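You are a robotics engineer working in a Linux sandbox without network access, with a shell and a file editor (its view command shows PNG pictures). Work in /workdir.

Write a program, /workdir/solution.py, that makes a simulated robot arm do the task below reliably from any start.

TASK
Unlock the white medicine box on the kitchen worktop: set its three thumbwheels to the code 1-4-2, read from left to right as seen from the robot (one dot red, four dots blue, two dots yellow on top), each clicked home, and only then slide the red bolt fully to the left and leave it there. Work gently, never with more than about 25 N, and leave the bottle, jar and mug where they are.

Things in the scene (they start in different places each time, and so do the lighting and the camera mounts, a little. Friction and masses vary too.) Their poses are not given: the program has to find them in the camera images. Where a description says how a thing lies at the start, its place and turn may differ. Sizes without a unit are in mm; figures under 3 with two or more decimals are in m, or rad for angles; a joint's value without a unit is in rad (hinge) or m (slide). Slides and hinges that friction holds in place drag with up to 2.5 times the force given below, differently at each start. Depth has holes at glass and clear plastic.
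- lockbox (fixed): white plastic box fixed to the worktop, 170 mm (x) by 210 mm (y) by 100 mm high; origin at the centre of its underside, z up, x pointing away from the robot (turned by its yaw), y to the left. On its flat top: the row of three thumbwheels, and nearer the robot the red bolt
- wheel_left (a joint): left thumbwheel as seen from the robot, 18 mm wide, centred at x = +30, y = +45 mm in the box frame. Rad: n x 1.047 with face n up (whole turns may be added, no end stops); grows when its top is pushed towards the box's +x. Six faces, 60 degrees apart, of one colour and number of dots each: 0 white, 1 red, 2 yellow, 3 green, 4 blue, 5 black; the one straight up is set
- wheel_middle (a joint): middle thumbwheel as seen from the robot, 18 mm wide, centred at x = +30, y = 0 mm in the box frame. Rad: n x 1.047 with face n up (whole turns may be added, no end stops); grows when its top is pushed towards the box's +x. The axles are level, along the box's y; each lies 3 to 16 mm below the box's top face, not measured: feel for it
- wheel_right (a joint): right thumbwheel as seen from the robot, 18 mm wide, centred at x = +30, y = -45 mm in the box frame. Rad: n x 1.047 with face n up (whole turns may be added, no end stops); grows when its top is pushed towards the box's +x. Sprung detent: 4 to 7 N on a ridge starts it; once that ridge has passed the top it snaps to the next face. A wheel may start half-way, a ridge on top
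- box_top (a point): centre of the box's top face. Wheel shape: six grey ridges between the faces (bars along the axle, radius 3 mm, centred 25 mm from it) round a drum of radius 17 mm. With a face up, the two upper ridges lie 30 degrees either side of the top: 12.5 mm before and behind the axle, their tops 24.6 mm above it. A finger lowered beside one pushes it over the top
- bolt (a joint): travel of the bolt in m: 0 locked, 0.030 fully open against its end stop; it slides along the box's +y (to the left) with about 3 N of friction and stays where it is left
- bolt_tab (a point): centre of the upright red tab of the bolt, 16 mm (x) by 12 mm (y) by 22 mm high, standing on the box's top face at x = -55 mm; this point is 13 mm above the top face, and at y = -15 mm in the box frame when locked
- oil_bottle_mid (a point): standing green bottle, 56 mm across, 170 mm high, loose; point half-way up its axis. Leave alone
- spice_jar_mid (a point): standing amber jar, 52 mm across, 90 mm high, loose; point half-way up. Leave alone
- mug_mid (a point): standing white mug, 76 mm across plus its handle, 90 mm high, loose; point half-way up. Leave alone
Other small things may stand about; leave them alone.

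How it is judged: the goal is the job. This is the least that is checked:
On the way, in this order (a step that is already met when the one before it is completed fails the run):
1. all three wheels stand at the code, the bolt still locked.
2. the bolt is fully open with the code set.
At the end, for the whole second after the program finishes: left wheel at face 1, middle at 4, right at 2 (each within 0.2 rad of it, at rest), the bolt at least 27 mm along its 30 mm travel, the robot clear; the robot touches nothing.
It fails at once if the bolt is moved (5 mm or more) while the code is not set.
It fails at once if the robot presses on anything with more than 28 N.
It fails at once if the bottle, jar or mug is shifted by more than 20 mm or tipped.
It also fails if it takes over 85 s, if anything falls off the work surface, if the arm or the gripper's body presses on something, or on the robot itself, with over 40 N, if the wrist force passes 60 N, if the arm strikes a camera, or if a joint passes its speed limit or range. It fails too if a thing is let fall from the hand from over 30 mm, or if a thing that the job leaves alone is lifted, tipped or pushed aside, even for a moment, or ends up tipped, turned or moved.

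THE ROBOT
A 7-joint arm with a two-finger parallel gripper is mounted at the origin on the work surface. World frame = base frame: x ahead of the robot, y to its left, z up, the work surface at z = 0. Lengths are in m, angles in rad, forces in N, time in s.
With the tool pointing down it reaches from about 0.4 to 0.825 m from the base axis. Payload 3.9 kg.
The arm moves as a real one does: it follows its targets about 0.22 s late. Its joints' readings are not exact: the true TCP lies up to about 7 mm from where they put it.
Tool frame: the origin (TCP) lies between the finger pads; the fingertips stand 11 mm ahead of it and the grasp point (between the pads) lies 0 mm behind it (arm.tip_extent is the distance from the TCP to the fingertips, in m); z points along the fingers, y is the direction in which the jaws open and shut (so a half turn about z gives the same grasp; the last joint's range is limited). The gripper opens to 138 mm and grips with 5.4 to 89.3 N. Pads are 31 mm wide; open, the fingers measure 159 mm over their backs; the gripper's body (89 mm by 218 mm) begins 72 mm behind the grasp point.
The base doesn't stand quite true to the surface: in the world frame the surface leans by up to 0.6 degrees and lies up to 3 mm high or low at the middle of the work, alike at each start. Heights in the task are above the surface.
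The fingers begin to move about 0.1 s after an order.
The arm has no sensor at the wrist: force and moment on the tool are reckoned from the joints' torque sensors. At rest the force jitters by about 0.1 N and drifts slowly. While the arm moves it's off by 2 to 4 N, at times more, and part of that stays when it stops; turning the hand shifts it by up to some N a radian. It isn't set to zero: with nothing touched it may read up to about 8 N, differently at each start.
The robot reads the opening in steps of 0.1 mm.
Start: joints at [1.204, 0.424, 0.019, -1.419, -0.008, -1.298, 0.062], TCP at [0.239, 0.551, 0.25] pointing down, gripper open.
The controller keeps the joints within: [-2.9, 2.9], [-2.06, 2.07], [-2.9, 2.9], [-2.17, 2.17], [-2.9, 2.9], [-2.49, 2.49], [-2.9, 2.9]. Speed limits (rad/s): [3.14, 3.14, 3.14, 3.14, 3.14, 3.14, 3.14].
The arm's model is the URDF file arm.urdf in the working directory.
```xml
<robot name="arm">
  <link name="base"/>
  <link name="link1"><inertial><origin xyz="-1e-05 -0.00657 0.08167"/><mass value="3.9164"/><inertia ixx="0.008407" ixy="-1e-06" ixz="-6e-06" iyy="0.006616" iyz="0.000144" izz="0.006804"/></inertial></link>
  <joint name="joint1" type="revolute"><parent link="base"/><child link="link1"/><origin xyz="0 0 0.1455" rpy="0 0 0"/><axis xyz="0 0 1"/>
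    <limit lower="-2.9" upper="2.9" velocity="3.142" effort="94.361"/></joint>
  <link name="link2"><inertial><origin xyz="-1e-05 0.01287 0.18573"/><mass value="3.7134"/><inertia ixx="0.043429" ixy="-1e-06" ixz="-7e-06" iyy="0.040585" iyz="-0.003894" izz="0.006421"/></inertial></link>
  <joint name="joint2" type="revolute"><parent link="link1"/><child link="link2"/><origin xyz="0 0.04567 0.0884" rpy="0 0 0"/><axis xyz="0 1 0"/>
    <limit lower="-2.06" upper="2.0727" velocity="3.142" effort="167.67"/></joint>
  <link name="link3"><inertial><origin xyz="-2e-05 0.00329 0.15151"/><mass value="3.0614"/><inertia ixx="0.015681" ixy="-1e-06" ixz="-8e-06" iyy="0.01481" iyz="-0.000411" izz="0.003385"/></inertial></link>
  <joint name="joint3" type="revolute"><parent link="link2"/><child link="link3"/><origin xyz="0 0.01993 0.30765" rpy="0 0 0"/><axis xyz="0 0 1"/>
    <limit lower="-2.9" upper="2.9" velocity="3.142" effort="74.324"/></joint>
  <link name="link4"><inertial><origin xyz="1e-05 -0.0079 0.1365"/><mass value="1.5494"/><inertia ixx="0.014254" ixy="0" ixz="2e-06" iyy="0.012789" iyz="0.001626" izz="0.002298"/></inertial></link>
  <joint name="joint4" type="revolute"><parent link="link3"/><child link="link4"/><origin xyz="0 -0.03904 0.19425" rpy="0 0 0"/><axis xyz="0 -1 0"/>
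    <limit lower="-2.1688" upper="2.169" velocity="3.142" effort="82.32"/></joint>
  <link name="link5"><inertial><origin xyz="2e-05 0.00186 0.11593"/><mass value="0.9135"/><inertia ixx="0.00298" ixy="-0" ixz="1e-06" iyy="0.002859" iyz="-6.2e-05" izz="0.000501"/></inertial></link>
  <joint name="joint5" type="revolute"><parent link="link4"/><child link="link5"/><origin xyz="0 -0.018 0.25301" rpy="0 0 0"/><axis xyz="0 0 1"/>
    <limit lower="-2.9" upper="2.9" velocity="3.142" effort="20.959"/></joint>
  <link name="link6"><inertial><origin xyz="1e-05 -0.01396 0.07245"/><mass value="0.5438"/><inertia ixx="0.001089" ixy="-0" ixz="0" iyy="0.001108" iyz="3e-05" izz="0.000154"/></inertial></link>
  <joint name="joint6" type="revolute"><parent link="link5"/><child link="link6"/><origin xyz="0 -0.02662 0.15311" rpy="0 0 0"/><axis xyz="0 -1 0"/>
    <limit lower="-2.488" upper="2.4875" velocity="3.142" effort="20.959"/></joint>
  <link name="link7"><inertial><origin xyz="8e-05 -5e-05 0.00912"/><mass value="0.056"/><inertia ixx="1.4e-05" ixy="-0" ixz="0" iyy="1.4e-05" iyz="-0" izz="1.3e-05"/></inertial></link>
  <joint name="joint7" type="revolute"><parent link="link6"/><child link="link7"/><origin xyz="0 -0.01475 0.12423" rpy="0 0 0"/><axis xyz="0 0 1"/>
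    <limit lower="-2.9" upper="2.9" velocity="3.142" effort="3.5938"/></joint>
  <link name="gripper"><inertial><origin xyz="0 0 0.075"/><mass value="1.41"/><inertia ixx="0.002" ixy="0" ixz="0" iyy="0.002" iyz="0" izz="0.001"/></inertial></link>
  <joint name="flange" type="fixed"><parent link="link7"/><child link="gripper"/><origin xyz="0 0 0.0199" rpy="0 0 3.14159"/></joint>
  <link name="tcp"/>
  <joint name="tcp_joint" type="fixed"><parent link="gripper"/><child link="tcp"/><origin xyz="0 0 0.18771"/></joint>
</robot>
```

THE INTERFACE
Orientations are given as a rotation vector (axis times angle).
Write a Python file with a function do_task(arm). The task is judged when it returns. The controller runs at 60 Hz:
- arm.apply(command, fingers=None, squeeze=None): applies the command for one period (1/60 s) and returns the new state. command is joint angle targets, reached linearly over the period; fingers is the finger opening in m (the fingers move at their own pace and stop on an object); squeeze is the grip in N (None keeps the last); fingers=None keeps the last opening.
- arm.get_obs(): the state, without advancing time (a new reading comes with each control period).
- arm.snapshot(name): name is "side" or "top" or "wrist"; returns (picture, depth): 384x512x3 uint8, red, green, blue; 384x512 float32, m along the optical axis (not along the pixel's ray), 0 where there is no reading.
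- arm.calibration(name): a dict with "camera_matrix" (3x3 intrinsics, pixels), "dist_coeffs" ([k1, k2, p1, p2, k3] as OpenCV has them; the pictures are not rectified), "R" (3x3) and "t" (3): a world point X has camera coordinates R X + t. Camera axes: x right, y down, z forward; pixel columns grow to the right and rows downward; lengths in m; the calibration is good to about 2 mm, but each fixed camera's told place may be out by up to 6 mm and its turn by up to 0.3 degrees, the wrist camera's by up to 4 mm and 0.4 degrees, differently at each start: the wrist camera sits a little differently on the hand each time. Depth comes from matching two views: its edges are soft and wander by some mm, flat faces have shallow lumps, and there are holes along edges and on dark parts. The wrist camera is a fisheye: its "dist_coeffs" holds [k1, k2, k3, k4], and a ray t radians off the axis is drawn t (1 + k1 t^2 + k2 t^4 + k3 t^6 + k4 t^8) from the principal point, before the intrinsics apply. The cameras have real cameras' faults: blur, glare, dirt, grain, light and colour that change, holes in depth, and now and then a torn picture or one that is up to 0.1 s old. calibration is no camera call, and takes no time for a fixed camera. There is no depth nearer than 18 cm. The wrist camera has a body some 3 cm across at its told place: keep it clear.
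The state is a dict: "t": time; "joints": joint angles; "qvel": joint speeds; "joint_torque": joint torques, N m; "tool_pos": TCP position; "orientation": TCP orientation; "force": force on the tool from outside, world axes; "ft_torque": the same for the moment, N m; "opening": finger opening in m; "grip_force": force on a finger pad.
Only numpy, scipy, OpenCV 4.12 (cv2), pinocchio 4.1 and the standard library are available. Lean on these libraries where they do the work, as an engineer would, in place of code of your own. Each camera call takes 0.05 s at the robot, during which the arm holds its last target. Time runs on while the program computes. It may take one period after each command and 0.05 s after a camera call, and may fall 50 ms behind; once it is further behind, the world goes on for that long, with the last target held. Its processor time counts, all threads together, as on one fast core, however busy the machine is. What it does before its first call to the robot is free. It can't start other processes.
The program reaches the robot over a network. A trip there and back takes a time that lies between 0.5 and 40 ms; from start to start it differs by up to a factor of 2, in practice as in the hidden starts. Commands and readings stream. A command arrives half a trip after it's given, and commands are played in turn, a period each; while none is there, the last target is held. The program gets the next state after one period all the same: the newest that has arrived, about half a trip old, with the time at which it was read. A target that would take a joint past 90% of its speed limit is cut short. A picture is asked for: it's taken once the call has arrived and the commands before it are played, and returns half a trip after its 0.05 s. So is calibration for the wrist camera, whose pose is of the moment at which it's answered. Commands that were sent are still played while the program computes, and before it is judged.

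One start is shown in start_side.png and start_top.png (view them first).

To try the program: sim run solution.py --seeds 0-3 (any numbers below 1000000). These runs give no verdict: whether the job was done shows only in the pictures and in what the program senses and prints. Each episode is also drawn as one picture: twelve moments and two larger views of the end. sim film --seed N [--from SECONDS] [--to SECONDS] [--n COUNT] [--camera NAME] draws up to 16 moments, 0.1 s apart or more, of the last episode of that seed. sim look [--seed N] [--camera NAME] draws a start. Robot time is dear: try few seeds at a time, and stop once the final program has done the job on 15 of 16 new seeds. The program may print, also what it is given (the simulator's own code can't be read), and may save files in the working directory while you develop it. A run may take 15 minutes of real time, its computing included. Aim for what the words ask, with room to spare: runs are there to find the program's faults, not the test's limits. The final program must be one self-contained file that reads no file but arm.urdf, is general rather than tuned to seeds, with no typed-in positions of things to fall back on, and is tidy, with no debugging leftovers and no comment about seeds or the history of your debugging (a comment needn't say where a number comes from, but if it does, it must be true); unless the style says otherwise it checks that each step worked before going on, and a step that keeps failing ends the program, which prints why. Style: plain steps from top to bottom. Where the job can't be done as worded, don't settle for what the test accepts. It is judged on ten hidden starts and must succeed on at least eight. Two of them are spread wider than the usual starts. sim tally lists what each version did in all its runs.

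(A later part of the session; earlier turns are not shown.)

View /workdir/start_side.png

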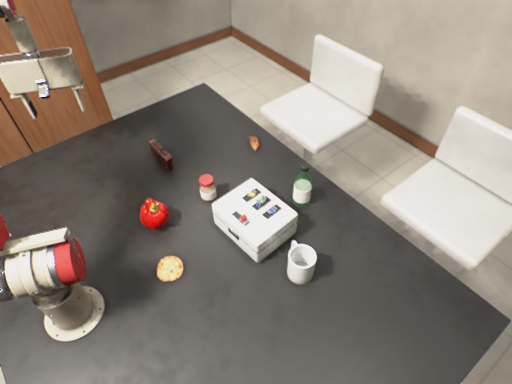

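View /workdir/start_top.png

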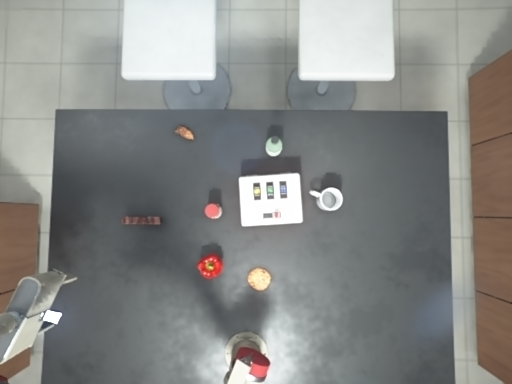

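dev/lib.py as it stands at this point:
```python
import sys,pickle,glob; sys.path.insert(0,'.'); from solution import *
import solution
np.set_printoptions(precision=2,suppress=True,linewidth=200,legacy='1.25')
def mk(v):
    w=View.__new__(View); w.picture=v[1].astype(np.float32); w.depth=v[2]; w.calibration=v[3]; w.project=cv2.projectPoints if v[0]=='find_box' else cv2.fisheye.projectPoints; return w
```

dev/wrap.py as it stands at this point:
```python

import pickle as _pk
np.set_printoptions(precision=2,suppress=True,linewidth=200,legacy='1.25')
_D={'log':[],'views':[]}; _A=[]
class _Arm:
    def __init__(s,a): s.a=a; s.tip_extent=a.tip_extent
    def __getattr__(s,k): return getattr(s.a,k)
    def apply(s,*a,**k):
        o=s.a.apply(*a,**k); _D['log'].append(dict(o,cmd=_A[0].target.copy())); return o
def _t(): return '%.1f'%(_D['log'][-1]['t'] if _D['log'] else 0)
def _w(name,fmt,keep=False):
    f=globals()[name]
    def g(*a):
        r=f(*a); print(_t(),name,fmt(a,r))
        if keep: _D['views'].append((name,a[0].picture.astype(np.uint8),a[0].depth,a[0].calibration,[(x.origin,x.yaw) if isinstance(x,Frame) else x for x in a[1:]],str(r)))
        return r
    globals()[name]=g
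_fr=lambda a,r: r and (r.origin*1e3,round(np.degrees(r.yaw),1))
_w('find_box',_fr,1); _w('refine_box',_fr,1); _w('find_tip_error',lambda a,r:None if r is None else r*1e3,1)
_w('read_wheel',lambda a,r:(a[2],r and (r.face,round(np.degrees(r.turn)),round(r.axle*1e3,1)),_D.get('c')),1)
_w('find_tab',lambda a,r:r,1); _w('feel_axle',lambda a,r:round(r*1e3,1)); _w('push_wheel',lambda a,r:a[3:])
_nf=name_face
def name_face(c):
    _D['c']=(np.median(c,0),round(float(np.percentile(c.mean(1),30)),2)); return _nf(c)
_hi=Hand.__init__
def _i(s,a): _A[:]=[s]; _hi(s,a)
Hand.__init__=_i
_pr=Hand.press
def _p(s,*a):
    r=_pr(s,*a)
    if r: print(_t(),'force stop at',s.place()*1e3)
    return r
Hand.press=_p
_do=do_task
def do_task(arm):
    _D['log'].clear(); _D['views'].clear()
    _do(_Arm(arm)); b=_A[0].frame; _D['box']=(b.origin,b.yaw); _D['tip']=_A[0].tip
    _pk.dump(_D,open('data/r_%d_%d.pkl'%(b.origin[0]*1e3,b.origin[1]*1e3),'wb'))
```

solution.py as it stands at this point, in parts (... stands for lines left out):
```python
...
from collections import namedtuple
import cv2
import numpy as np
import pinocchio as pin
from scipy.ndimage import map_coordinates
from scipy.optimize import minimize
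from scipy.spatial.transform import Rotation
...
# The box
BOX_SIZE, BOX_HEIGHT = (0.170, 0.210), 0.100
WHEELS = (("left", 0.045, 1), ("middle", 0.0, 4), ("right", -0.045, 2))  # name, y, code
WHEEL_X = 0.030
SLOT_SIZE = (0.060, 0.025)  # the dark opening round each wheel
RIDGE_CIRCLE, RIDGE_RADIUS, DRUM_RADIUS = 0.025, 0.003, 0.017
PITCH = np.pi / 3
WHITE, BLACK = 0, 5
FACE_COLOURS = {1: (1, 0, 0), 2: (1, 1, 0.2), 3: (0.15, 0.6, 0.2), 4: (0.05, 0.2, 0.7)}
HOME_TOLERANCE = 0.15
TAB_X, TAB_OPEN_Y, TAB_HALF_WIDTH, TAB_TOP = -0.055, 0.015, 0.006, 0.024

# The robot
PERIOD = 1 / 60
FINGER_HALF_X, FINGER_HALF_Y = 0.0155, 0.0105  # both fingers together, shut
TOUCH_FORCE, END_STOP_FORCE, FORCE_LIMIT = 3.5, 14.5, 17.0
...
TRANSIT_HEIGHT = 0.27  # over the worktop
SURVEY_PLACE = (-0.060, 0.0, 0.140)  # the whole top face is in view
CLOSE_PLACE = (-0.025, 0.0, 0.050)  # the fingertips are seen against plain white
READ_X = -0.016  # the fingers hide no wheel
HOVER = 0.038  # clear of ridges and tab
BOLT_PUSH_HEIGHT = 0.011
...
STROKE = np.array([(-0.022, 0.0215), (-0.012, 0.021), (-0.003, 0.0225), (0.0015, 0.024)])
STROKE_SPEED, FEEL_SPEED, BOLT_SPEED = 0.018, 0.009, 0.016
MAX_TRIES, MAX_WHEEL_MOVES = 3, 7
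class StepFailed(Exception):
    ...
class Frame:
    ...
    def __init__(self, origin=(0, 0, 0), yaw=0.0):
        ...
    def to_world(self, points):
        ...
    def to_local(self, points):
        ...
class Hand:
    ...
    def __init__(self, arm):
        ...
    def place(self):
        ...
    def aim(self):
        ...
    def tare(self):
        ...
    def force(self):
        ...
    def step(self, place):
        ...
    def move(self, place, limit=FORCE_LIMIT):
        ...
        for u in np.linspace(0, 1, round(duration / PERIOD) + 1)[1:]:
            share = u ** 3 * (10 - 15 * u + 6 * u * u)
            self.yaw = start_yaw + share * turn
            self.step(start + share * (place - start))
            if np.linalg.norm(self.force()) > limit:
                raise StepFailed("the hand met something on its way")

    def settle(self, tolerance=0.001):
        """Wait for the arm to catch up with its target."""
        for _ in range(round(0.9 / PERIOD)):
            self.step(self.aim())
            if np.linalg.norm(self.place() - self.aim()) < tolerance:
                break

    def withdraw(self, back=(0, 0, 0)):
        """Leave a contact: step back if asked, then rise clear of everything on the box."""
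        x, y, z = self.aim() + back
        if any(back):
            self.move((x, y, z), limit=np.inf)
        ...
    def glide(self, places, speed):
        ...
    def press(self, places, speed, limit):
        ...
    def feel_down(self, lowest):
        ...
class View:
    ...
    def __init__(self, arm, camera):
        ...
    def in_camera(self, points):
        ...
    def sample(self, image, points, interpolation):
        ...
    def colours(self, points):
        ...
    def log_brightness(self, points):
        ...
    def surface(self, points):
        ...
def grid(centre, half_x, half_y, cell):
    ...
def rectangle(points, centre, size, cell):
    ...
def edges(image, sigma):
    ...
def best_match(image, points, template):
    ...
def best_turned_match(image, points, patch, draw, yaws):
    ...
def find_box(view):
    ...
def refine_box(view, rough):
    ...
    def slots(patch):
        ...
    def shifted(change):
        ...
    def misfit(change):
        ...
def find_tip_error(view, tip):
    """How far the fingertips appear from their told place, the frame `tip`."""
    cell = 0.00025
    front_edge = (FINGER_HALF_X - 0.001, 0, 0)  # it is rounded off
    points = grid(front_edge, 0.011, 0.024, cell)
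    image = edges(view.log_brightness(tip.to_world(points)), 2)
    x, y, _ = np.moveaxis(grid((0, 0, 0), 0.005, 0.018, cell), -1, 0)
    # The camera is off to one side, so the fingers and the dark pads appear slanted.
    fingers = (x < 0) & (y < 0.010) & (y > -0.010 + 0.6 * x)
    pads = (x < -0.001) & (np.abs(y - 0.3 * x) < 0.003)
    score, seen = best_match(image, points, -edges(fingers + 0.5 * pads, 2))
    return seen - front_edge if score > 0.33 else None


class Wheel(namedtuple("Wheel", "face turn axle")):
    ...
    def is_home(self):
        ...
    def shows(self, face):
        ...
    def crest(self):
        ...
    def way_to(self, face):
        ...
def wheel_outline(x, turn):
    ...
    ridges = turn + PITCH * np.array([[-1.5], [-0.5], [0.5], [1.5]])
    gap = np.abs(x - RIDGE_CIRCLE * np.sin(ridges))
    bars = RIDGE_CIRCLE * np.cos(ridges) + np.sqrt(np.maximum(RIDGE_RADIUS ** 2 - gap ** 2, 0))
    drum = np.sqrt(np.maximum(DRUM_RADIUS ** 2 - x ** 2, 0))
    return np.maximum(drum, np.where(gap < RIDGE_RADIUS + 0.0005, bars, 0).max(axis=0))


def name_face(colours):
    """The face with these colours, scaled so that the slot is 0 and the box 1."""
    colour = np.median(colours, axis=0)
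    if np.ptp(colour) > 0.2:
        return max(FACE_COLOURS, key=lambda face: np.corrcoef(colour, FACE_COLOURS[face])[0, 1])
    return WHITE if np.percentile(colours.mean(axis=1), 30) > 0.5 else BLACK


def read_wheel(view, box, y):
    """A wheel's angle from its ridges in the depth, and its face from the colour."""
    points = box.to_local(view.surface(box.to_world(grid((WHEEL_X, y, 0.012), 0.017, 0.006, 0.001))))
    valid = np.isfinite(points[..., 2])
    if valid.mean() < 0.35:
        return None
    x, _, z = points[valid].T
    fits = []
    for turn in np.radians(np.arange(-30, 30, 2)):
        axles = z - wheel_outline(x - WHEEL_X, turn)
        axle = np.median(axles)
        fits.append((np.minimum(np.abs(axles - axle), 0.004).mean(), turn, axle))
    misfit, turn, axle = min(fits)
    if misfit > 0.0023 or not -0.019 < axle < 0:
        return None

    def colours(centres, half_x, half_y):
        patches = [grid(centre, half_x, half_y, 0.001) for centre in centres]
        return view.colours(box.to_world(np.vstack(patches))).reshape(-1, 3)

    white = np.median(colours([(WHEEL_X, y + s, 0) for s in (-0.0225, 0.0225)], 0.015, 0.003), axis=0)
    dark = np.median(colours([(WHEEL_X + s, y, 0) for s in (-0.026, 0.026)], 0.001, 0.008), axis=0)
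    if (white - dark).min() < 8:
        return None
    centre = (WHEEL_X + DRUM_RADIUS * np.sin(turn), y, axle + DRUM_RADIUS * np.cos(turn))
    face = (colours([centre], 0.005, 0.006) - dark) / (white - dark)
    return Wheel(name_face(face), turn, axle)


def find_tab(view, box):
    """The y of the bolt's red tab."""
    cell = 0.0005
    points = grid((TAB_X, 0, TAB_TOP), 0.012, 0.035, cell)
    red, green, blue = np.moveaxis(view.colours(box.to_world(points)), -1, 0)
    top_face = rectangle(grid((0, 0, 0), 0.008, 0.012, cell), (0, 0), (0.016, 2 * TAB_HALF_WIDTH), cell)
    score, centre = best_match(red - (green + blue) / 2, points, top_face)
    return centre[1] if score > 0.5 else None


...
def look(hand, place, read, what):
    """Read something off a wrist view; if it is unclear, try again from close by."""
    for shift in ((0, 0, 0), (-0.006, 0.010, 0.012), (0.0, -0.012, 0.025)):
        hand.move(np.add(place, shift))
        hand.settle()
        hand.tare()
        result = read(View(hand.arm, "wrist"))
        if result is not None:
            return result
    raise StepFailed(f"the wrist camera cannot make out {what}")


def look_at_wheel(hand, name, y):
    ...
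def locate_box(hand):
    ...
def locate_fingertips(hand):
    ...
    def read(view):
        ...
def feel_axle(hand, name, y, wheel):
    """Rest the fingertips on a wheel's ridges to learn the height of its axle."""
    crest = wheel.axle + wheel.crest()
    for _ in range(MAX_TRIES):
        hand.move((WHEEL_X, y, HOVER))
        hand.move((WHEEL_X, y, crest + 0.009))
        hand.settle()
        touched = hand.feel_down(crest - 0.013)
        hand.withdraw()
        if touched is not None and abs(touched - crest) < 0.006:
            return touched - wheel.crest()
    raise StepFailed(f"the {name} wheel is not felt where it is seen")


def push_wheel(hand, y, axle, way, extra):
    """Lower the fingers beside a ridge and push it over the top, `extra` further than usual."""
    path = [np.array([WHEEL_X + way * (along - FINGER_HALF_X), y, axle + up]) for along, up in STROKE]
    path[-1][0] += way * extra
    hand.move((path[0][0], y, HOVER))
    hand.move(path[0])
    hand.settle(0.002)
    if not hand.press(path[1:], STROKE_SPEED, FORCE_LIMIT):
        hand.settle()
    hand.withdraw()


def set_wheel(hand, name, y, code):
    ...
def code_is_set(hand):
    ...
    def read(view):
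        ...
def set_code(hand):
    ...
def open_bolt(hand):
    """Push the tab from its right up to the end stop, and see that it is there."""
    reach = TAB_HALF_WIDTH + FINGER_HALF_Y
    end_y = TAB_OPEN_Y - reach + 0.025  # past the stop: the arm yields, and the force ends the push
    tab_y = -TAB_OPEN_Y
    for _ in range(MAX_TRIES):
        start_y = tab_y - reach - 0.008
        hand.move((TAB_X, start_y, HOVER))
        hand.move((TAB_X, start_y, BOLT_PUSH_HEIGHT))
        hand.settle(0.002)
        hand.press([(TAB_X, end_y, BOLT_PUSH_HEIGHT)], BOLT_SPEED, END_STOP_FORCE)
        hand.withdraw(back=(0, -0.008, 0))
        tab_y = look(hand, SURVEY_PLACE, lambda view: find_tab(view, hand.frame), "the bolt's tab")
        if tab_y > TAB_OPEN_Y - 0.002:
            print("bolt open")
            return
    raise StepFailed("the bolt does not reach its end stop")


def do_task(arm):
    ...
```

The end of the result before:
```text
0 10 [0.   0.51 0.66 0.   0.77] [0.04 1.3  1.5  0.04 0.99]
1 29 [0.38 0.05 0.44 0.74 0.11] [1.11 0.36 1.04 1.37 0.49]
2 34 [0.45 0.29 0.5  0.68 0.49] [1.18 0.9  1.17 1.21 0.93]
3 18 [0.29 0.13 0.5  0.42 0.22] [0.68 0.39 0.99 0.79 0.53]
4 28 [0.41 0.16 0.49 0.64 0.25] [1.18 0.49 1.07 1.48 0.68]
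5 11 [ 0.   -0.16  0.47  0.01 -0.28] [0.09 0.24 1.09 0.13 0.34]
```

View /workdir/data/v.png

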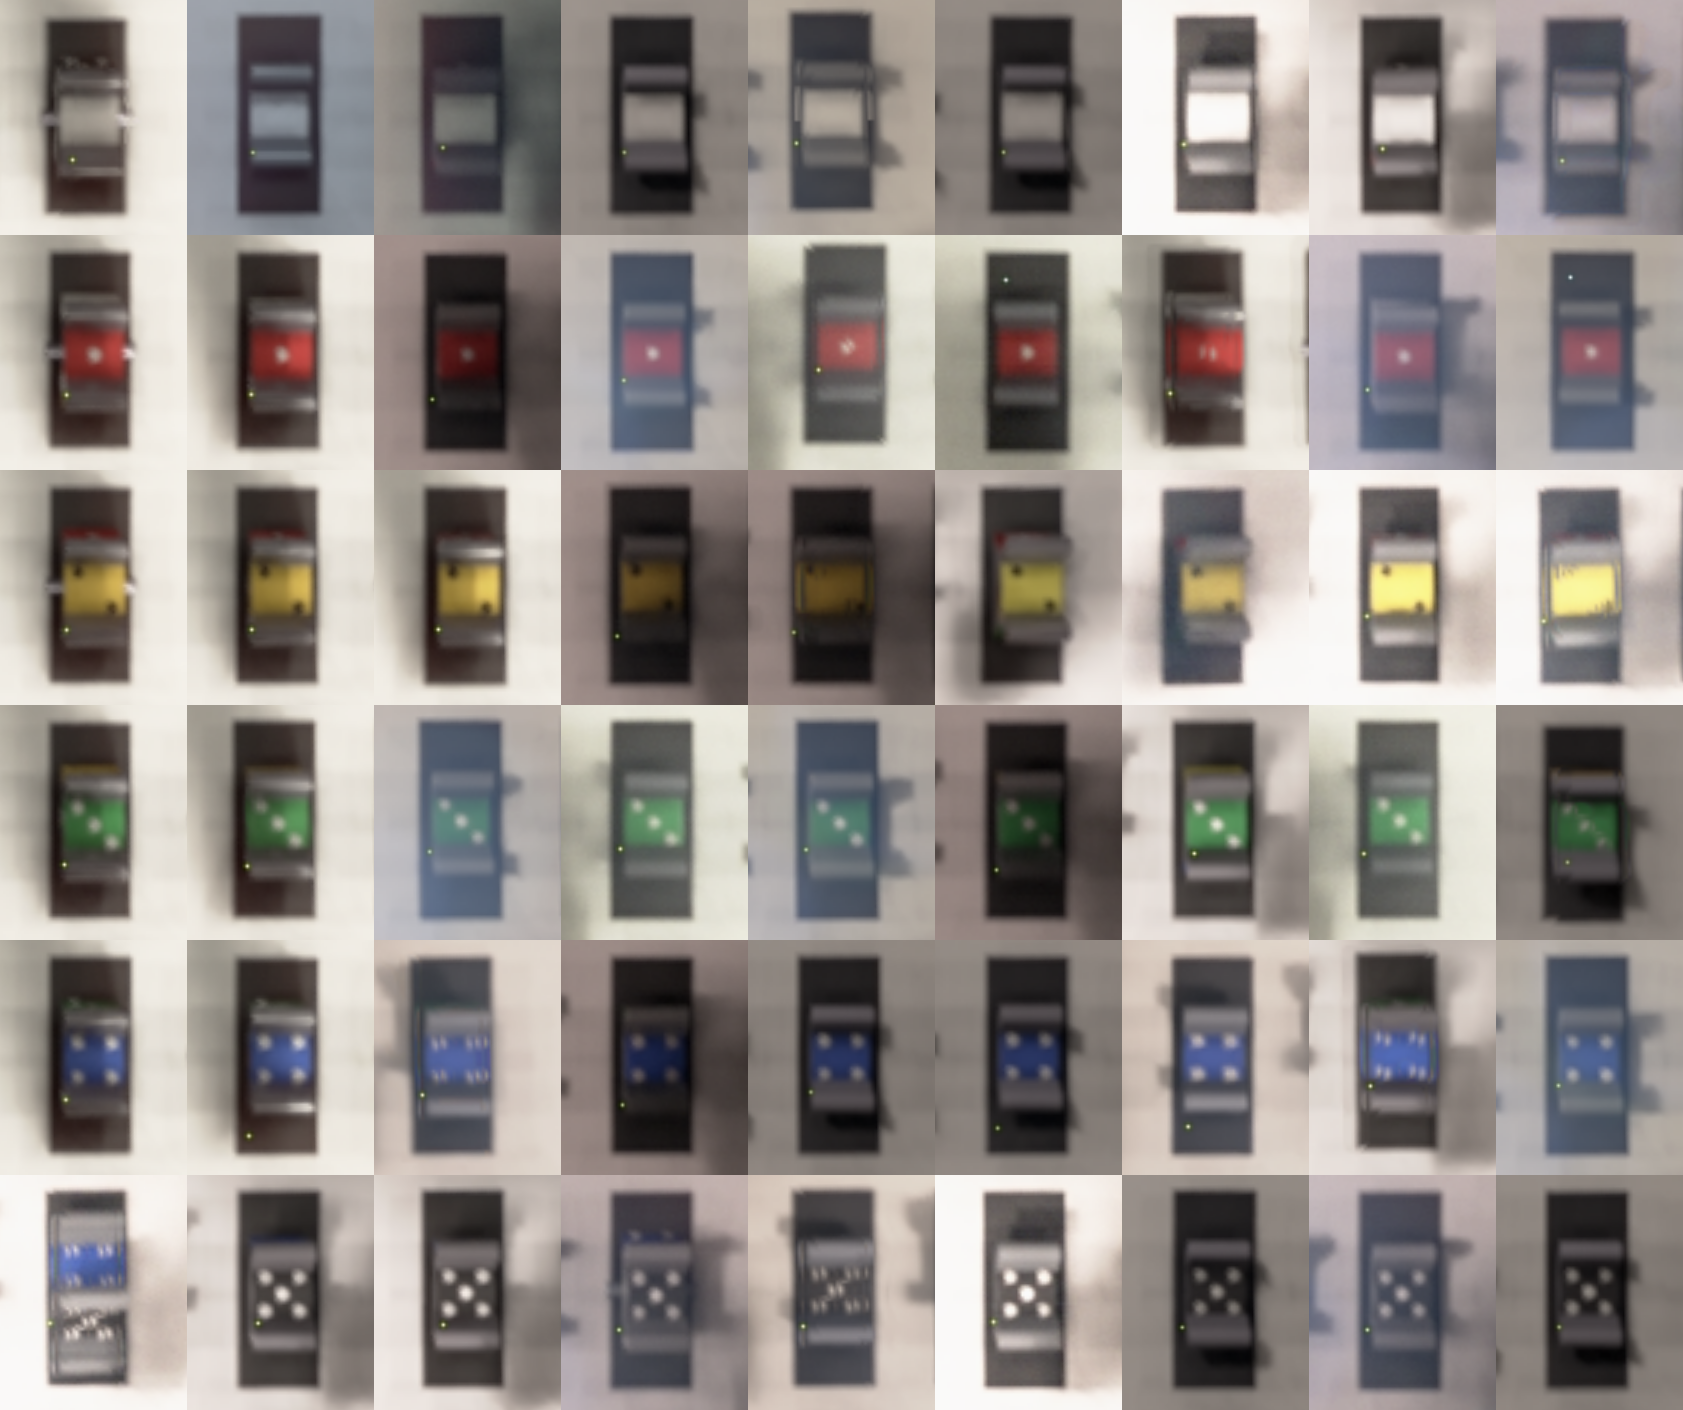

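```bash
cd /workdir; python3 - <<'E'
s=open('solution.py').read()
def rep(a,b):
    global s
    assert s.count(a)==1,a
    s=s.replace(a,b)
rep('''    def settle(self, tolerance=0.001):
        """Wait for the arm to catch up with its target."""
        for _ in range(round(0.9 / PERIOD)):
            self.step(self.aim())
            if np.linalg.norm(self.place() - self.aim()) < tolerance:
                break
''','''    def settle(self, tolerance=0.001, periods=1):
        """Wait, at most 1 s, for the arm to stay near its target for some periods."""
        near = 0
        for _ in range(round(1 / PERIOD)):
            self.step(self.aim())
            near = near + 1 if np.linalg.norm(self.place() - self.aim()) < tolerance else 0
            if near >= periods:
                break
''')
rep('''        hand.settle()
        hand.tare()''','''        hand.settle(0.0015, periods=9)
        hand.tare()''')
rep('''        hand.settle()
        touched''','''        hand.settle(0.002)
        touched''')
rep('''    colour = np.median(colours, axis=0)
    if np.ptp(colour) > 0.2:''','''    colour = np.median(colours, axis=0)
    dim, bright = np.percentile(colours.mean(axis=1), (30, 95))
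    if np.ptp(colour) > 0.27 * bright:  # relative to the face itself, which may lie in shadow''')
rep("WHITE if np.percentile(colours.mean(axis=1), 30) > 0.5 else","WHITE if dim > 0.5 * bright else")
rep('''    """The y of the bolt's red tab."""
''','''    """The y of the bolt's red tab, measured against the slots in the same view."""
    box = refine_box(view, box)
    if box is None:
        return None
''')
rep("if score > 0.33 else","if score > 0.3 else")
open('solution.py','w').write(s)
E
cat solution.py dev/wrap.py > dev/run.py; sim run dev/run.py --seeds 6 > data/o2.txt;  sim run dev/run.py --seeds 12-18 >> data/o2.txt; grep -v -E "read_wheel|push_wheel \(-?1, 0.0\)|set to|drawn|refine_box \(|printed" data/o2.txt; grep -c None data/o2.txt;  awk '/^seed.*ran/{printf "\n%s ",$2} /push_wheel/{printf "P"} /feel_axle/{printf "f"}' data/o2.txt
```

```text
seed 6: ran (64.38 s, 0.47 s of it while the program computed)
  peaks (forces smoothed over 0.04 s; joint_speed as a share of its limit): {'wrist_N': 14.63, 'joint_speed': 0.38}
    0.0 find_box (array([515., -95., 100.]), 8.0)
    6.3 find_tip_error [-1.   -1.25  0.  ]
    11.0 feel_axle -8.6
    28.1 feel_axle -16.9
    45.8 feel_axle -7.1
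    60.6 force stop at [-57.06  -2.16  11.61]
    62.7 find_tab 0.015
    bolt open
1 run
seed 12: ran (59.39 s, 0.61 s of it while the program computed)
  peaks (forces smoothed over 0.04 s; joint_speed as a share of its limit): {'wrist_N': 13.89, 'joint_speed': 0.27}
    0.0 find_box (array([545.,  95., 100.]), -24.0)
    6.0 find_tip_error [0.25 0.75 0.  ]
    11.1 feel_axle -7.1
    27.3 feel_axle -16.7
    40.8 feel_axle -11.7
    55.2 force stop at [-54.01  -1.99  10.59]
    57.7 find_tab 0.0145
    bolt open
seed 13: ran (65.37 s, 0.53 s of it while the program computed)
  peaks (forces smoothed over 0.04 s; joint_speed as a share of its limit): {'wrist_N': 13.8, 'joint_speed': 0.26}
    0.0 find_box (array([580., 130., 100.]), -6.0)
    5.9 find_tip_error [-0.5  -2.25  0.  ]
    11.1 feel_axle -9.6
    29.0 feel_axle -14.3
    42.9 feel_axle -7.7
    61.4 force stop at [-54.92  -1.92  11.19]
    63.7 find_tab 0.015
    bolt open
seed 14: ran (46.93 s, 0.65 s of it while the program computed)
  peaks (forces smoothed over 0.04 s; joint_speed as a share of its limit): {'wrist_N': 12.67, 'joint_speed': 0.36}
    0.0 find_box (array([505., -75., 100.]), -8.0)
    6.5 find_tip_error [-1.75 -0.5   0.  ]
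    11.0 feel_axle -5.8
    19.9 feel_axle -6.3
    32.9 feel_axle -11.6
    43.0 force stop at [-55.42  -2.19  10.52]
    45.2 find_tab 0.0145
    bolt open
seed 15: ran (66.59 s, 0.55 s of it while the program computed)
  peaks (forces smoothed over 0.04 s; joint_speed as a share of its limit): {'wrist_N': 14.76, 'joint_speed': 0.28}
    0.0 find_box (array([525.,  70., 100.]), -22.0)
    5.9 find_tip_error [-0.25  4.25  0.  ]
    10.5 feel_axle -6.9
    24.4 feel_axle -7.0
    34.6 feel_axle -17.0
    50.8 feel_axle -6.5
    62.6 force stop at [-53.86  -1.49  10.77]
    64.8 find_tab 0.0145
    bolt open
seed 16: ran (57.42 s, 0.51 s of it while the program computed)
  peaks (forces smoothed over 0.04 s; joint_speed as a share of its limit): {'wrist_N': 14.29, 'joint_speed': 0.32}
    0.0 find_box (array([585., -30., 100.]), -30.0)
    6.2 find_tip_error [-2.75  0.5   0.  ]
    11.0 feel_axle -5.0
    29.7 feel_axle -14.4
    38.9 feel_axle -4.7
    53.3 force stop at [-54.16  -2.26  10.73]
    55.8 find_tab 0.0145
    bolt open
seed 17: ran (49.49 s, 0.36 s of it while the program computed)
  peaks (forces smoothed over 0.04 s; joint_speed as a share of its limit): {'wrist_N': 14.39, 'joint_speed': 0.34}
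    0.0 find_box (array([565., -40., 100.]), 0.0)
    6.2 find_tip_error [1.5 0.  0. ]
    11.6 feel_axle -12.4
    20.9 feel_axle -14.5
    35.5 feel_axle -7.3
    45.8 force stop at [-55.62  -2.58  10.59]
    47.9 find_tab 0.015
    bolt open
seed 18: ran (64.38 s, 0.44 s of it while the program computed)
  peaks (forces smoothed over 0.04 s; joint_speed as a share of its limit): {'wrist_N': 15.11, 'joint_speed': 0.3}
    0.0 find_box (array([600., -10., 100.]), -46.0)
    5.7 find_tip_error [-2.75 -1.    0.  ]
    10.6 feel_axle -8.8
    29.3 feel_axle -13.7
    33.8 feel_axle -13.5
    50.7 feel_axle -6.2
    60.6 force stop at [-54.41  -2.7   10.98]
    62.8 find_tab 0.0145
    bolt open
7 run
0

6: fPPPfPPPfPP
12: fPPfPPfPP
13: fPPPfPPfPPP
14: fPfPPfP
15: fPPfPfPPfP
16: fPPPfPfPP
17: fPfPPfP
18: fPPPffPPfP
```

```bash
cd /workdir; sed -n '/^seed 15: ran/,/bolt open/p' data/o2.txt | cut -c1-110; ls -t data | head -5
```

```text
seed 15: ran (66.59 s, 0.55 s of it while the program computed)
  peaks (forces smoothed over 0.04 s; joint_speed as a share of its limit): {'wrist_N': 14.76, 'joint_speed': 
  printed:
    0.0 find_box (array([525.,  70., 100.]), -22.0)
    3.8 refine_box (array([523.07,  73.9 , 100.5 ]), -22.3)
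    5.3 refine_box (array([523.76,  73.76, 100.65]), -22.1)
    5.9 find_tip_error [-0.25  4.25  0.  ]
    7.0 read_wheel (0.045, (5, 0, -5.9), (array([-0.15,  0.03,  0.05], dtype=float32), -0.16))
    10.5 feel_axle -6.9
    13.7 push_wheel (1, 0.0)
    15.0 read_wheel (0.045, (0, 0, -6.1), (array([1.04, 1.08, 1.08], dtype=float32), 0.99))
    18.0 push_wheel (1, 0.0)
    19.0 read_wheel (0.045, (1, 0, -6.1), (array([ 0.69, -0.05, -0.04], dtype=float32), 0.16))
    left wheel set to 1
    20.5 read_wheel (0.0, (0, 2, -5.7), (array([1.12, 1.11, 1.11], dtype=float32), 1.04))
    24.4 feel_axle -7.0
    27.7 push_wheel (-1, 0.0)
    29.2 read_wheel (0.0, (4, 0, -5.7), (array([-0.14,  0.05,  0.08], dtype=float32), -0.15))
    middle wheel set to 4
    30.7 read_wheel (-0.045, (0, 0, -15.9), (array([0.94, 0.97, 0.96], dtype=float32), 0.88))
    34.6 feel_axle -17.0
    38.0 push_wheel (1, 0.0)
    39.0 read_wheel (-0.045, (1, 0, -15.9), (array([ 0.58, -0.13, -0.1 ], dtype=float32), 0.07))
    42.2 push_wheel (1, 0.0)
    43.7 read_wheel (-0.045, (2, 0, -15.7), (array([0.89, 0.89, 0.13], dtype=float32), 0.54))
    right wheel set to 2
    44.7 read_wheel (0.045, (1, 0, -6.0), (array([0.73, 0.08, 0.08], dtype=float32), 0.25))
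    44.7 read_wheel (0.0, (5, 0, -5.9), (array([-0.08,  0.05,  0.07], dtype=float32), -0.11))
    44.7 read_wheel (-0.045, (2, 2, -16.2), (array([0.94, 0.89, 0.19], dtype=float32), 0.59))
    45.8 read_wheel (0.045, (1, 0, -6.1), (array([ 0.68, -0.05, -0.04], dtype=float32), 0.15))
    left wheel set to 1
    47.3 read_wheel (0.0, (5, 0, -5.5), (array([-0.11,  0.06,  0.09], dtype=float32), -0.15))
    50.8 feel_axle -6.5
    54.0 push_wheel (-1, 0.0)
    55.1 read_wheel (0.0, (4, 0, -5.7), (array([-0.26,  0.19,  0.93], dtype=float32), 0.28))
    middle wheel set to 4
    56.6 read_wheel (-0.045, (2, 0, -15.9), (array([0.93, 0.9 , 0.13], dtype=float32), 0.57))
    right wheel set to 2
    57.7 read_wheel (0.045, (1, 2, -6.1), (array([0.75, 0.08, 0.08], dtype=float32), 0.26))
    57.7 read_wheel (0.0, (4, 2, -5.7), (array([-0.17,  0.22,  0.9 ], dtype=float32), 0.3))
    57.7 read_wheel (-0.045, (2, 2, -16.3), (array([0.94, 0.9 , 0.19], dtype=float32), 0.6))
    62.6 force stop at [-53.86  -1.49  10.77]
    64.8 refine_box (array([523.1 ,  73.83, 100.68]), -22.3)
    64.8 find_tab 0.0145
    bolt open
o2.txt
r_595_-7.pkl
r_572_-39.pkl
r_590_-17.pkl
r_523_73.pkl
```

```bash
cd /workdir; python3 - <<'E'
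import sys; sys.path.insert(0,'dev')
from lib import *
d=pickle.load(open('data/r_523_73.pkl','rb'))
V=[v for v in d['views'] if v[0]=='read_wheel']
cv2.imwrite('data/v.png',np.hstack([cv2.resize(V[i][1][70:270,170:380,::-1],None,fx=3,fy=3,interpolation=cv2.INTER_CUBIC) for i in (4,9,13)]))
for i in (4,13):
    v=V[i]; b=Frame(*v[4][0]); c=mk(v).colours(b.to_world(grid((.03,0,0),.04,.003,.002))); print(np.median(c,1).round().astype(int).T)
E
```

View /workdir/data/v.png

```text
[[170 173 175 175 165 121 101  98  91  83  78  88 118 133 113 107  97  92  88  97 103 103  91  90  76  98 130 134 103  92 100 106 109 111 113 125 200 222 224 225 226]
 [157 159 161 162 152 107  85  81  73  63  55  68 104 121  99  92  78  71  67  77  82  82  65  60  39  71 110 113  75  51  59  66  68  68  69  86 173 202 206 208 209]
 [177 178 181 181 171 122  99  94  85  74  66  79 117 136 113 104  90  80  75  85  91  91  74  69  45  80 122 131 103  63  62  70  72  72  72  94 188 217 220 221 222]]
[[171 173 175 176 159 117 103  98  91  83  79  98 125 129 112 104  96  96  85  85  85  87  98  81  79 107 135 131 102  94 102 108 110 113 114 142 213 223 226 226 226]
 [158 160 162 163 147 103  87  82  73  64  57  80 112 116  98  90  88  95  89  92  91  88  90  61  45  82 115 111  75  52  61  67  69  70  70 106 189 204 208 209 210]
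 [177 180 182 182 165 118 102  96  87  76  70  92 127 132 116 114 142 172 188 193 192 182 162 113  63  95 128 120  76  55  65  71  72  72  73 116 204 218 222 222 222]]
```

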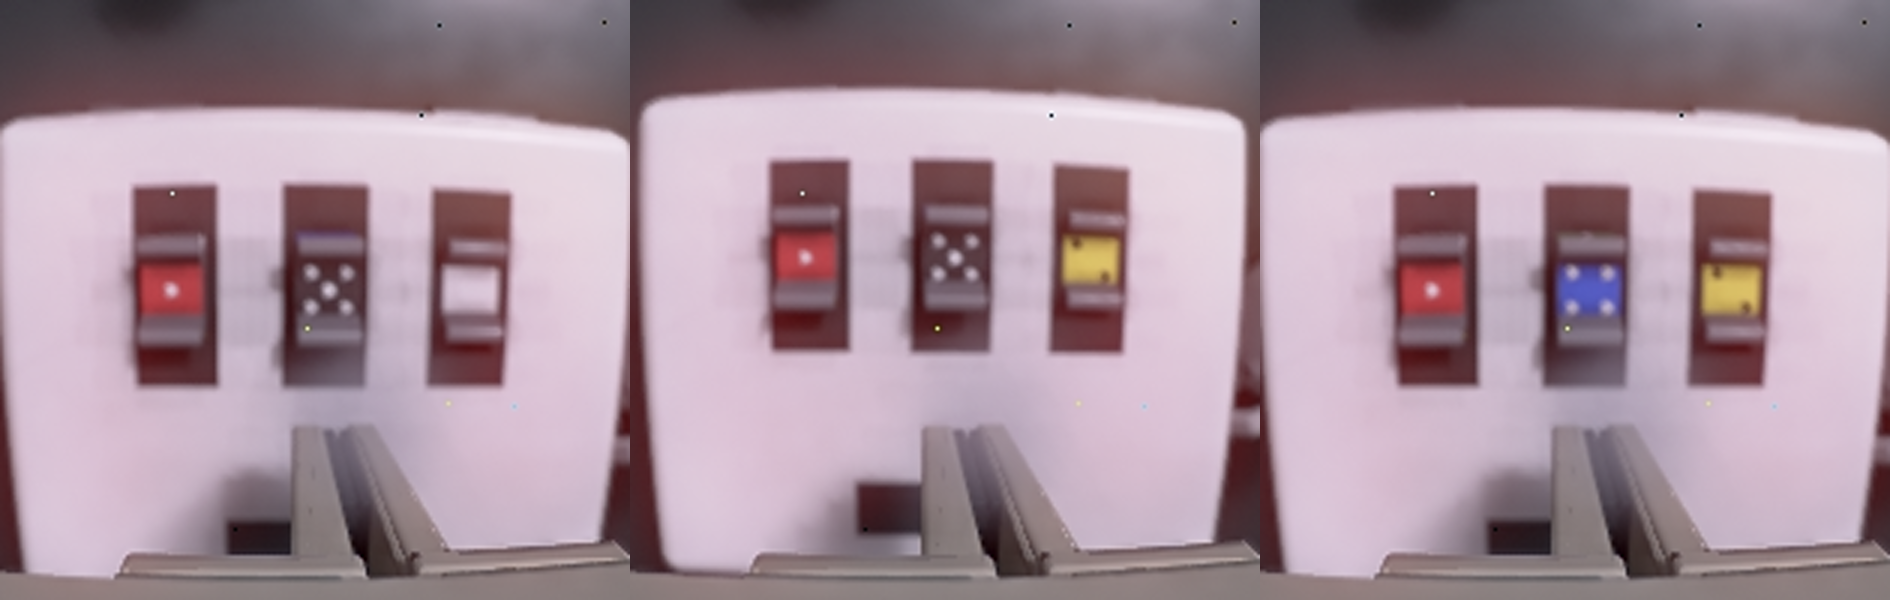

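```bash
cd /workdir; python3 - <<'E'
s=open('solution.py').read()
def rep(a,b):
    global s
    assert s.count(a)==1,a
    s=s.replace(a,b)
rep('''WHITE, BLACK = 0, 5
FACE_COLOURS = {1: (1, 0, 0), 2: (1, 1, 0.2), 3: (0.15, 0.6, 0.2), 4: (0.05, 0.2, 0.7)}
''','''WHITE, GREY, BLACK = (1, 1, 1), (0.35, 0.35, 0.37), (0, 0, 0)
DOT_SPACING, DOT_RADIUS = 0.0048, 0.0018
FACES = (  # colour, colour of the dots, places of the dots
    (WHITE, BLACK, ()),
    ((0.85, 0.03, 0.03), WHITE, ((0, 0),)),
    ((1.0, 0.9, 0.2), BLACK, ((1, 1), (-1, -1))),
    ((0.08, 0.55, 0.17), WHITE, ((1, 1), (0, 0), (-1, -1))),
    ((0.03, 0.2, 0.8), WHITE, ((1, 1), (1, -1), (-1, 1), (-1, -1))),
    (BLACK, WHITE, ((1, 1), (1, -1), (0, 0), (-1, 1), (-1, -1))),
)
''')
a=s.index("def name_face"); b=s.index("def read_wheel")
s=s[:a]+'''def draw_face(face, cell):
    """A face between its two ridges, as seen from straight above it."""
    colour, dot_colour, dots = FACES[face]
    points = grid((0, 0, 0), 0.014, 0.007, cell)[..., :2]
    picture = np.full((*points.shape[:2], 3), GREY, np.float32)
    picture[np.abs(points[..., 0]) < 0.0085] = colour
    for dot in dots:
        picture[np.linalg.norm(points - DOT_SPACING * np.array(dot), axis=-1) < DOT_RADIUS] = dot_colour
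    return cv2.GaussianBlur(picture, None, 0.001 / cell)


def read_face(view, box, y, turn, axle):
    """The face whose colour and dots fit best, if it clearly does."""
    cell = 0.0005
    tilt = Rotation.from_euler("y", turn).as_matrix()
    points = grid((0, 0, DRUM_RADIUS), 0.016, 0.009, cell) @ tilt.T + (WHEEL_X, y, axle)
    beside = np.vstack([grid((WHEEL_X, y + side, 0), 0.015, 0.003, 0.001) for side in (-0.0225, 0.0225)])
    white = np.median(view.colours(box.to_world(beside)), axis=(0, 1))
    image = view.colours(box.to_world(points)) / (white + 1)
    scores = [best_match(image, points, draw_face(face, cell))[0] for face in range(len(FACES))]
    second, best = np.sort(scores)[-2:]
    return int(np.argmax(scores)) if best > 0.5 and best - second > 0.05 else None


'''+s[b:]
a=s.index("\n    def colours(centres"); b=s.index("def find_tab")
s=s[:a]+'''    face = read_face(view, box, y, turn, axle)
    return None if face is None else Wheel(face, turn, axle)


'''+s[b:]
open('solution.py','w').write(s)
w=open('dev/wrap.py').read()
a=w.index("_nf=");b=w.index("_hi=")
open('dev/wrap.py','w').write((w[:a]+w[b:]).replace(",_D.get('c')",""))
E
cat > dev/a11.py <<'E'
from lib import *
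import re,time
src=open('solution.py').read().replace("    second, best =","    S.append(scores)\n    second, best =")
G=dict(S=[]); exec(src,G); A=[]; IM=[]; t=time.time()
for fn in sorted(glob.glob('data/r_*')):
    d=pickle.load(open(fn,'rb'))
    for v in d['views']:
        if v[0]!='read_wheel': continue
        b=Frame(*v[4][0]); r=G['read_wheel'](mk(v),b,v[4][1]); m=re.search(r'face=(\d)',v[5]); old=int(m[1]) if m else -1; s=np.array(G['S'][-1])
        if r is None or r.face!=old or not r.is_home(): print(fn,old,r,s)
        o=np.sort(s); A.append((s.argmax(),o[-1],o[-1]-o[-2]))
        IM.append(mk(v).colours(b.to_world(grid((.03,v[4][1],.008),.035,.028,.0003)))[::-1,::-1,::-1].astype(np.uint8))
A=np.array(A); rows=[]; print(len(A),time.time()-t)
for k in range(6):
    i=np.where(A[:,0]==k)[0]; print(k,len(i),'best',np.sort(A[i,1])[:4],np.median(A[i,1]).round(2),'margin',np.sort(A[i,2])[:4],np.median(A[i,2]).round(2))
    rows.append(np.hstack([IM[j] for j in i[np.argsort(A[i,1])[:4]]]+[IM[j] for j in i[np.argsort(A[i,2])[:4]]]))
cv2.imwrite('data/v.png',np.vstack(rows))
E
python3 dev/a11.py
```

```text
data/r_512_-92.pkl 2 None [0.72 0.31 0.77 0.07 0.   0.  ]
data/r_513_-76.pkl 5 Wheel(face=5, turn=0.4886921905584123, axle=-0.0032067573721584267) [0.   0.12 0.   0.29 0.12 0.74]
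data/r_521_36.pkl 2 None [0.67 0.3  0.67 0.12 0.   0.  ]
data/r_522_-25.pkl 2 None [0.76 0.26 0.77 0.12 0.   0.  ]
data/r_522_-25.pkl 5 None [0.3  0.08 0.24 0.26 0.28 0.43]
data/r_522_-25.pkl 2 None [0.74 0.26 0.76 0.11 0.   0.  ]
data/r_523_73.pkl 4 Wheel(face=5, turn=0.0, axle=-0.00566274627143473) [0.05 0.2  0.04 0.43 0.28 0.85]
data/r_552_162.pkl 4 None [0.23 0.   0.   0.05 0.45 0.29]
data/r_595_-7.pkl 5 None [0.33 0.1  0.27 0.14 0.11 0.04]
233 22.19553232192993
0 26 best [0.33 0.67 0.73 0.75] 0.82 margin [0.01 0.06 0.26 0.28] 0.32
1 55 best [0.6  0.61 0.61 0.65] 0.75 margin [0.2  0.25 0.26 0.26] 0.38
2 56 best [0.58 0.61 0.64 0.65] 0.77 margin [0.01 0.02 0.05 0.06] 0.16
3 24 best [0.54 0.57 0.58 0.59] 0.71 margin [0.18 0.2  0.2  0.21] 0.28
4 49 best [0.45 0.54 0.56 0.57] 0.76 margin [0.06 0.09 0.1  0.1 ] 0.25
5 23 best [0.43 0.62 0.74 0.79] 0.84 margin [0.13 0.31 0.33 0.33] 0.4
```

```bash
cd /workdir; cat > dev/a12.py <<'E'
from lib import *
import re
src=open('solution.py').read().replace("    scores = [best_match(image, points, draw","    S.append(image)\n    scores = [best_match(image, points, draw")
G=dict(S=[]); exec(src,G); X=[]
for fn in sorted(glob.glob('data/r_*')):
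    d=pickle.load(open(fn,'rb'))
    for v in d['views']:
        if v[0]!='read_wheel': continue
        r=G['read_wheel'](mk(v),Frame(*v[4][0]),v[4][1]); m=re.search(r'face=(\d)',v[5])
        if m: X.append((r.face if r else int(m[1]),G['S'][-1],fn,v[5]))
pickle.dump(X,open('data/faces.pkl','wb'))
M=[np.mean([x[1] for x in X if x[0]==k],0) for k in range(6)]
for k in range(6): print(k,M[k][32,6:9].mean(0),M[k][32,-9:-6].mean(0))
print(M[0][:,10:27].mean((1,2))); print(M[0][25:40].mean((0,2)))
T=[cv2.copyMakeBorder(draw_face(k,.0005),4,4,4,4,0) for k in range(6)]
bad=[x[1] for x in X if x[2][-11:] in('_595_-7.pkl',) and x[0]==5]+[x[1] for x in X if '552_162' in x[2] and x[0]==4]; bad=(bad*6)[:6]
cv2.imwrite('data/v.png',cv2.resize((np.vstack([np.hstack(M),np.hstack(T),np.hstack(bad)])[...,::-1]*230).clip(0,255).astype(np.uint8),None,fx=5,fy=5))
E
python3 dev/a12.py
```

View /workdir/data/v.png

```text
0 [1.01 1.02 1.01] [1.04 1.04 1.04]
1 [0.86 0.38 0.4 ] [0.87 0.39 0.41]
2 [1.02 0.94 0.51] [1.02 0.94 0.51]
3 [0.41 0.73 0.5 ] [0.43 0.75 0.51]
4 [0.38 0.5  0.87] [0.39 0.51 0.88]
5 [0.38 0.37 0.39] [0.38 0.36 0.39]
[0.47 0.52 0.57 0.6  0.62 0.63 0.62 0.61 0.59 0.57 0.55 0.53 0.52 0.51 0.51 0.51 0.53 0.59 0.67 0.74 0.81 0.86 0.9  0.93 0.95 0.98 1.   1.01 1.03 1.03 1.04 1.04 1.04 1.04 1.04 1.03 1.02 1.   0.98
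 0.95 0.92 0.89 0.86 0.83 0.78 0.71 0.64 0.56 0.49 0.46 0.47 0.49 0.52 0.55 0.57 0.6  0.61 0.61 0.61 0.59 0.56 0.52 0.47 0.42 0.37]
[0.66 0.78 0.87 0.93 0.96 0.97 0.98 0.99 1.   1.   1.   1.01 1.01 1.01 1.01 1.01 1.01 1.01 1.01 1.02 1.02 1.02 1.02 1.02 1.02 1.02 1.02 1.02 1.02 1.02 1.02 1.02 1.01 0.99 0.95 0.86 0.75]
```

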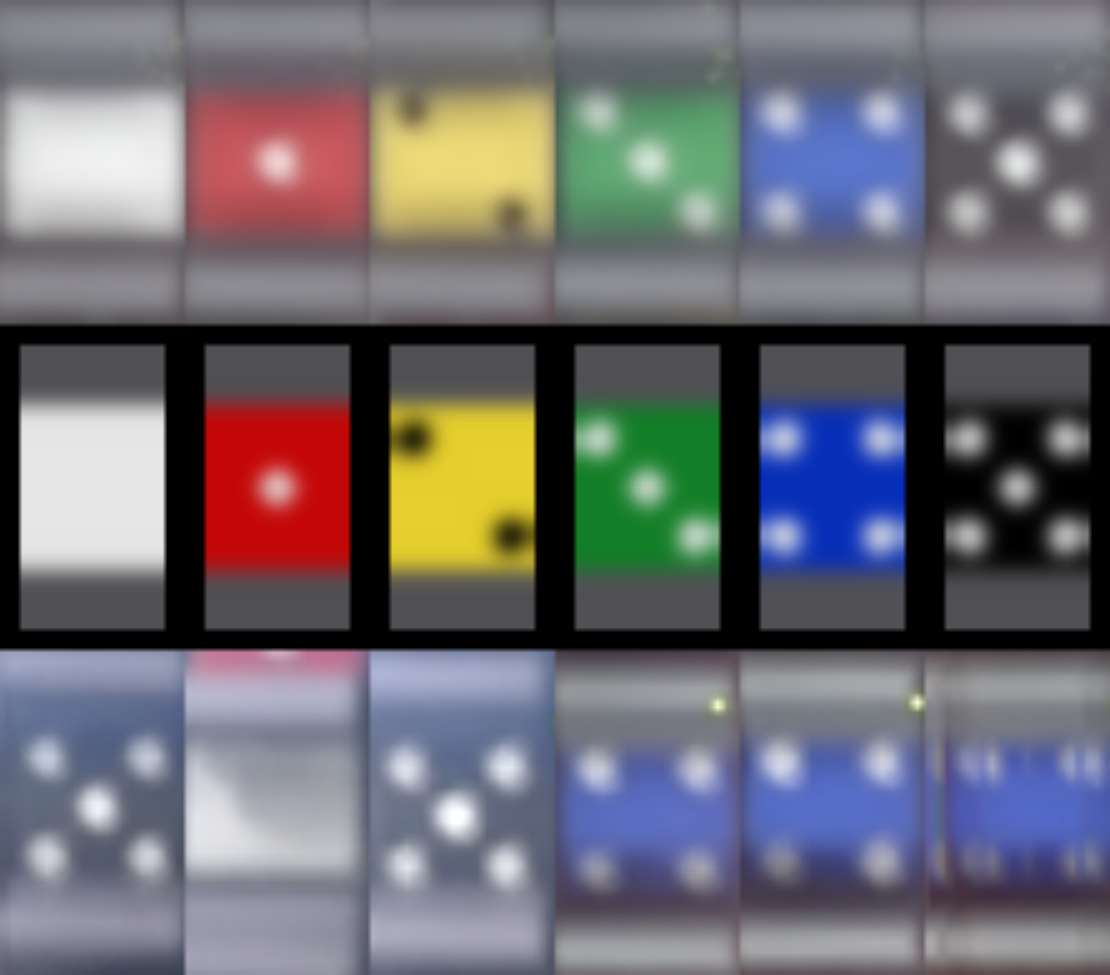

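```bash
cd /workdir; python3 - <<'E'
s=open('solution.py').read()
def rep(a,b):
    global s
    assert s.count(a)==1,a
    s=s.replace(a,b)
rep("(1, 1, 1), (0.35, 0.35, 0.37), (0, 0, 0)","(1, 1, 1), (0.55, 0.55, 0.55), (0.35, 0.35, 0.35)  # as seen, the box being 1")
rep("(0.85, 0.03, 0.03)","(0.87, 0.38, 0.4)"); rep("(1.0, 0.9, 0.2)","(1.0, 0.94, 0.5)"); rep("(0.08, 0.55, 0.17)","(0.42, 0.74, 0.5)"); rep("(0.03, 0.2, 0.8)","(0.38, 0.5, 0.87)")
rep("< 0.0085]","< 0.0075]")
rep("0.0048, 0.0018","0.005, 0.0018")
rep('''def draw_face(''','''def vivid(picture):
    """Stress colour over brightness, which shadows upset."""
    brightness = picture.mean(axis=-1, keepdims=True)
    return brightness + 2.5 * (picture - brightness)


def draw_face(''')
rep("image = view.colours(box.to_world(points)) / (white + 1)","image = vivid(view.colours(box.to_world(points)) / (white + 1))")
rep("draw_face(face, cell))[0]","vivid(draw_face(face, cell)))[0]")
rep('''    return int(np.argmax(scores)) if best > 0.5 and best - second > 0.05 else None
''','''    return int(np.argmax(scores)), best > 0.45 and best - second > 0.1
''')
rep('"""The face whose colour and dots fit best, if it clearly does."""','"""The face whose colour and dots fit best, and whether it clearly does."""')
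rep('''    face = read_face(view, box, y, turn, axle)
    return None if face is None else Wheel(face, turn, axle)
''','''    face, clear = read_face(view, box, y, turn, axle)
    wheel = Wheel(face, turn, axle)
    return wheel if clear or not wheel.is_home() else None  # between faces, a guess will do
''')
open('solution.py','w').write(s)
E
cat > dev/a13.py <<'E'
from lib import *
X=pickle.load(open('data/faces.pkl','rb')); P=grid((0,0,0),.016,.009,.0005); import re
for w in (1.5,2,2.5,3.5):
    V=lambda p:p.mean(-1,keepdims=True)+w*(p-p.mean(-1,keepdims=True))
    T=[V(draw_face(k,.0005)) for k in range(6)]; A=[]
    for k,im,fn,r in X:
        if abs(float(re.search(r'turn=([-\d.e]+)',r)[1]))>.15: continue
        s=np.array([best_match(V(im),P,t)[0] for t in T]); A.append((k,s[k],s[k]-np.delete(s,k).max()))
    A=np.array(A); print(w,'best',np.array([A[A[:,0]==k,1].min() for k in range(6)]),'margin',np.array([A[A[:,0]==k,2].min() for k in range(6)]))
E
python3 dev/a13.py; python3 dev/a11.py
```

```text
1.5 best [0.8  0.71 0.73 0.58 0.63 0.54] margin [0.25 0.31 0.17 0.27 0.2  0.4 ]
2 best [0.79 0.79 0.78 0.65 0.7  0.53] margin [0.27 0.34 0.27 0.34 0.31 0.38]
2.5 best [0.79 0.83 0.83 0.7  0.75 0.53] margin [0.27 0.35 0.31 0.41 0.4  0.36]
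3.5 best [0.77 0.88 0.88 0.77 0.82 0.52] margin [0.24 0.36 0.29 0.45 0.53 0.31]
data/r_513_-76.pkl 5 Wheel(face=5, turn=0.4886921905584123, axle=-0.0032067573721584267) [0.   0.   0.   0.05 0.09 0.71]
data/r_522_-25.pkl 5 Wheel(face=5, turn=-0.5235987755982988, axle=-0.006734799555538865) [0.22 0.18 0.29 0.15 0.02 0.53]
data/r_523_73.pkl 4 Wheel(face=5, turn=0.0, axle=-0.00566274627143473) [0.01 0.16 0.   0.15 0.07 0.75]
data/r_595_-7.pkl 5 Wheel(face=0, turn=0.4886921905584123, axle=-0.011468574569794606) [0.4  0.12 0.37 0.22 0.05 0.  ]
233 22.372570991516113
0 25 best [0.4  0.79 0.8  0.84] 0.88 margin [0.03 0.27 0.32 0.34] 0.48
1 55 best [0.83 0.84 0.85 0.86] 0.92 margin [0.35 0.37 0.37 0.37] 0.44
2 57 best [0.83 0.84 0.86 0.86] 0.93 margin [0.31 0.32 0.32 0.33] 0.42
3 24 best [0.7  0.7  0.71 0.72] 0.83 margin [0.41 0.42 0.44 0.46] 0.54
4 49 best [0.75 0.77 0.78 0.78] 0.9 margin [0.4  0.45 0.48 0.49] 0.59
5 23 best [0.53 0.53 0.71 0.72] 0.78 margin [0.25 0.36 0.5  0.52] 0.57
```

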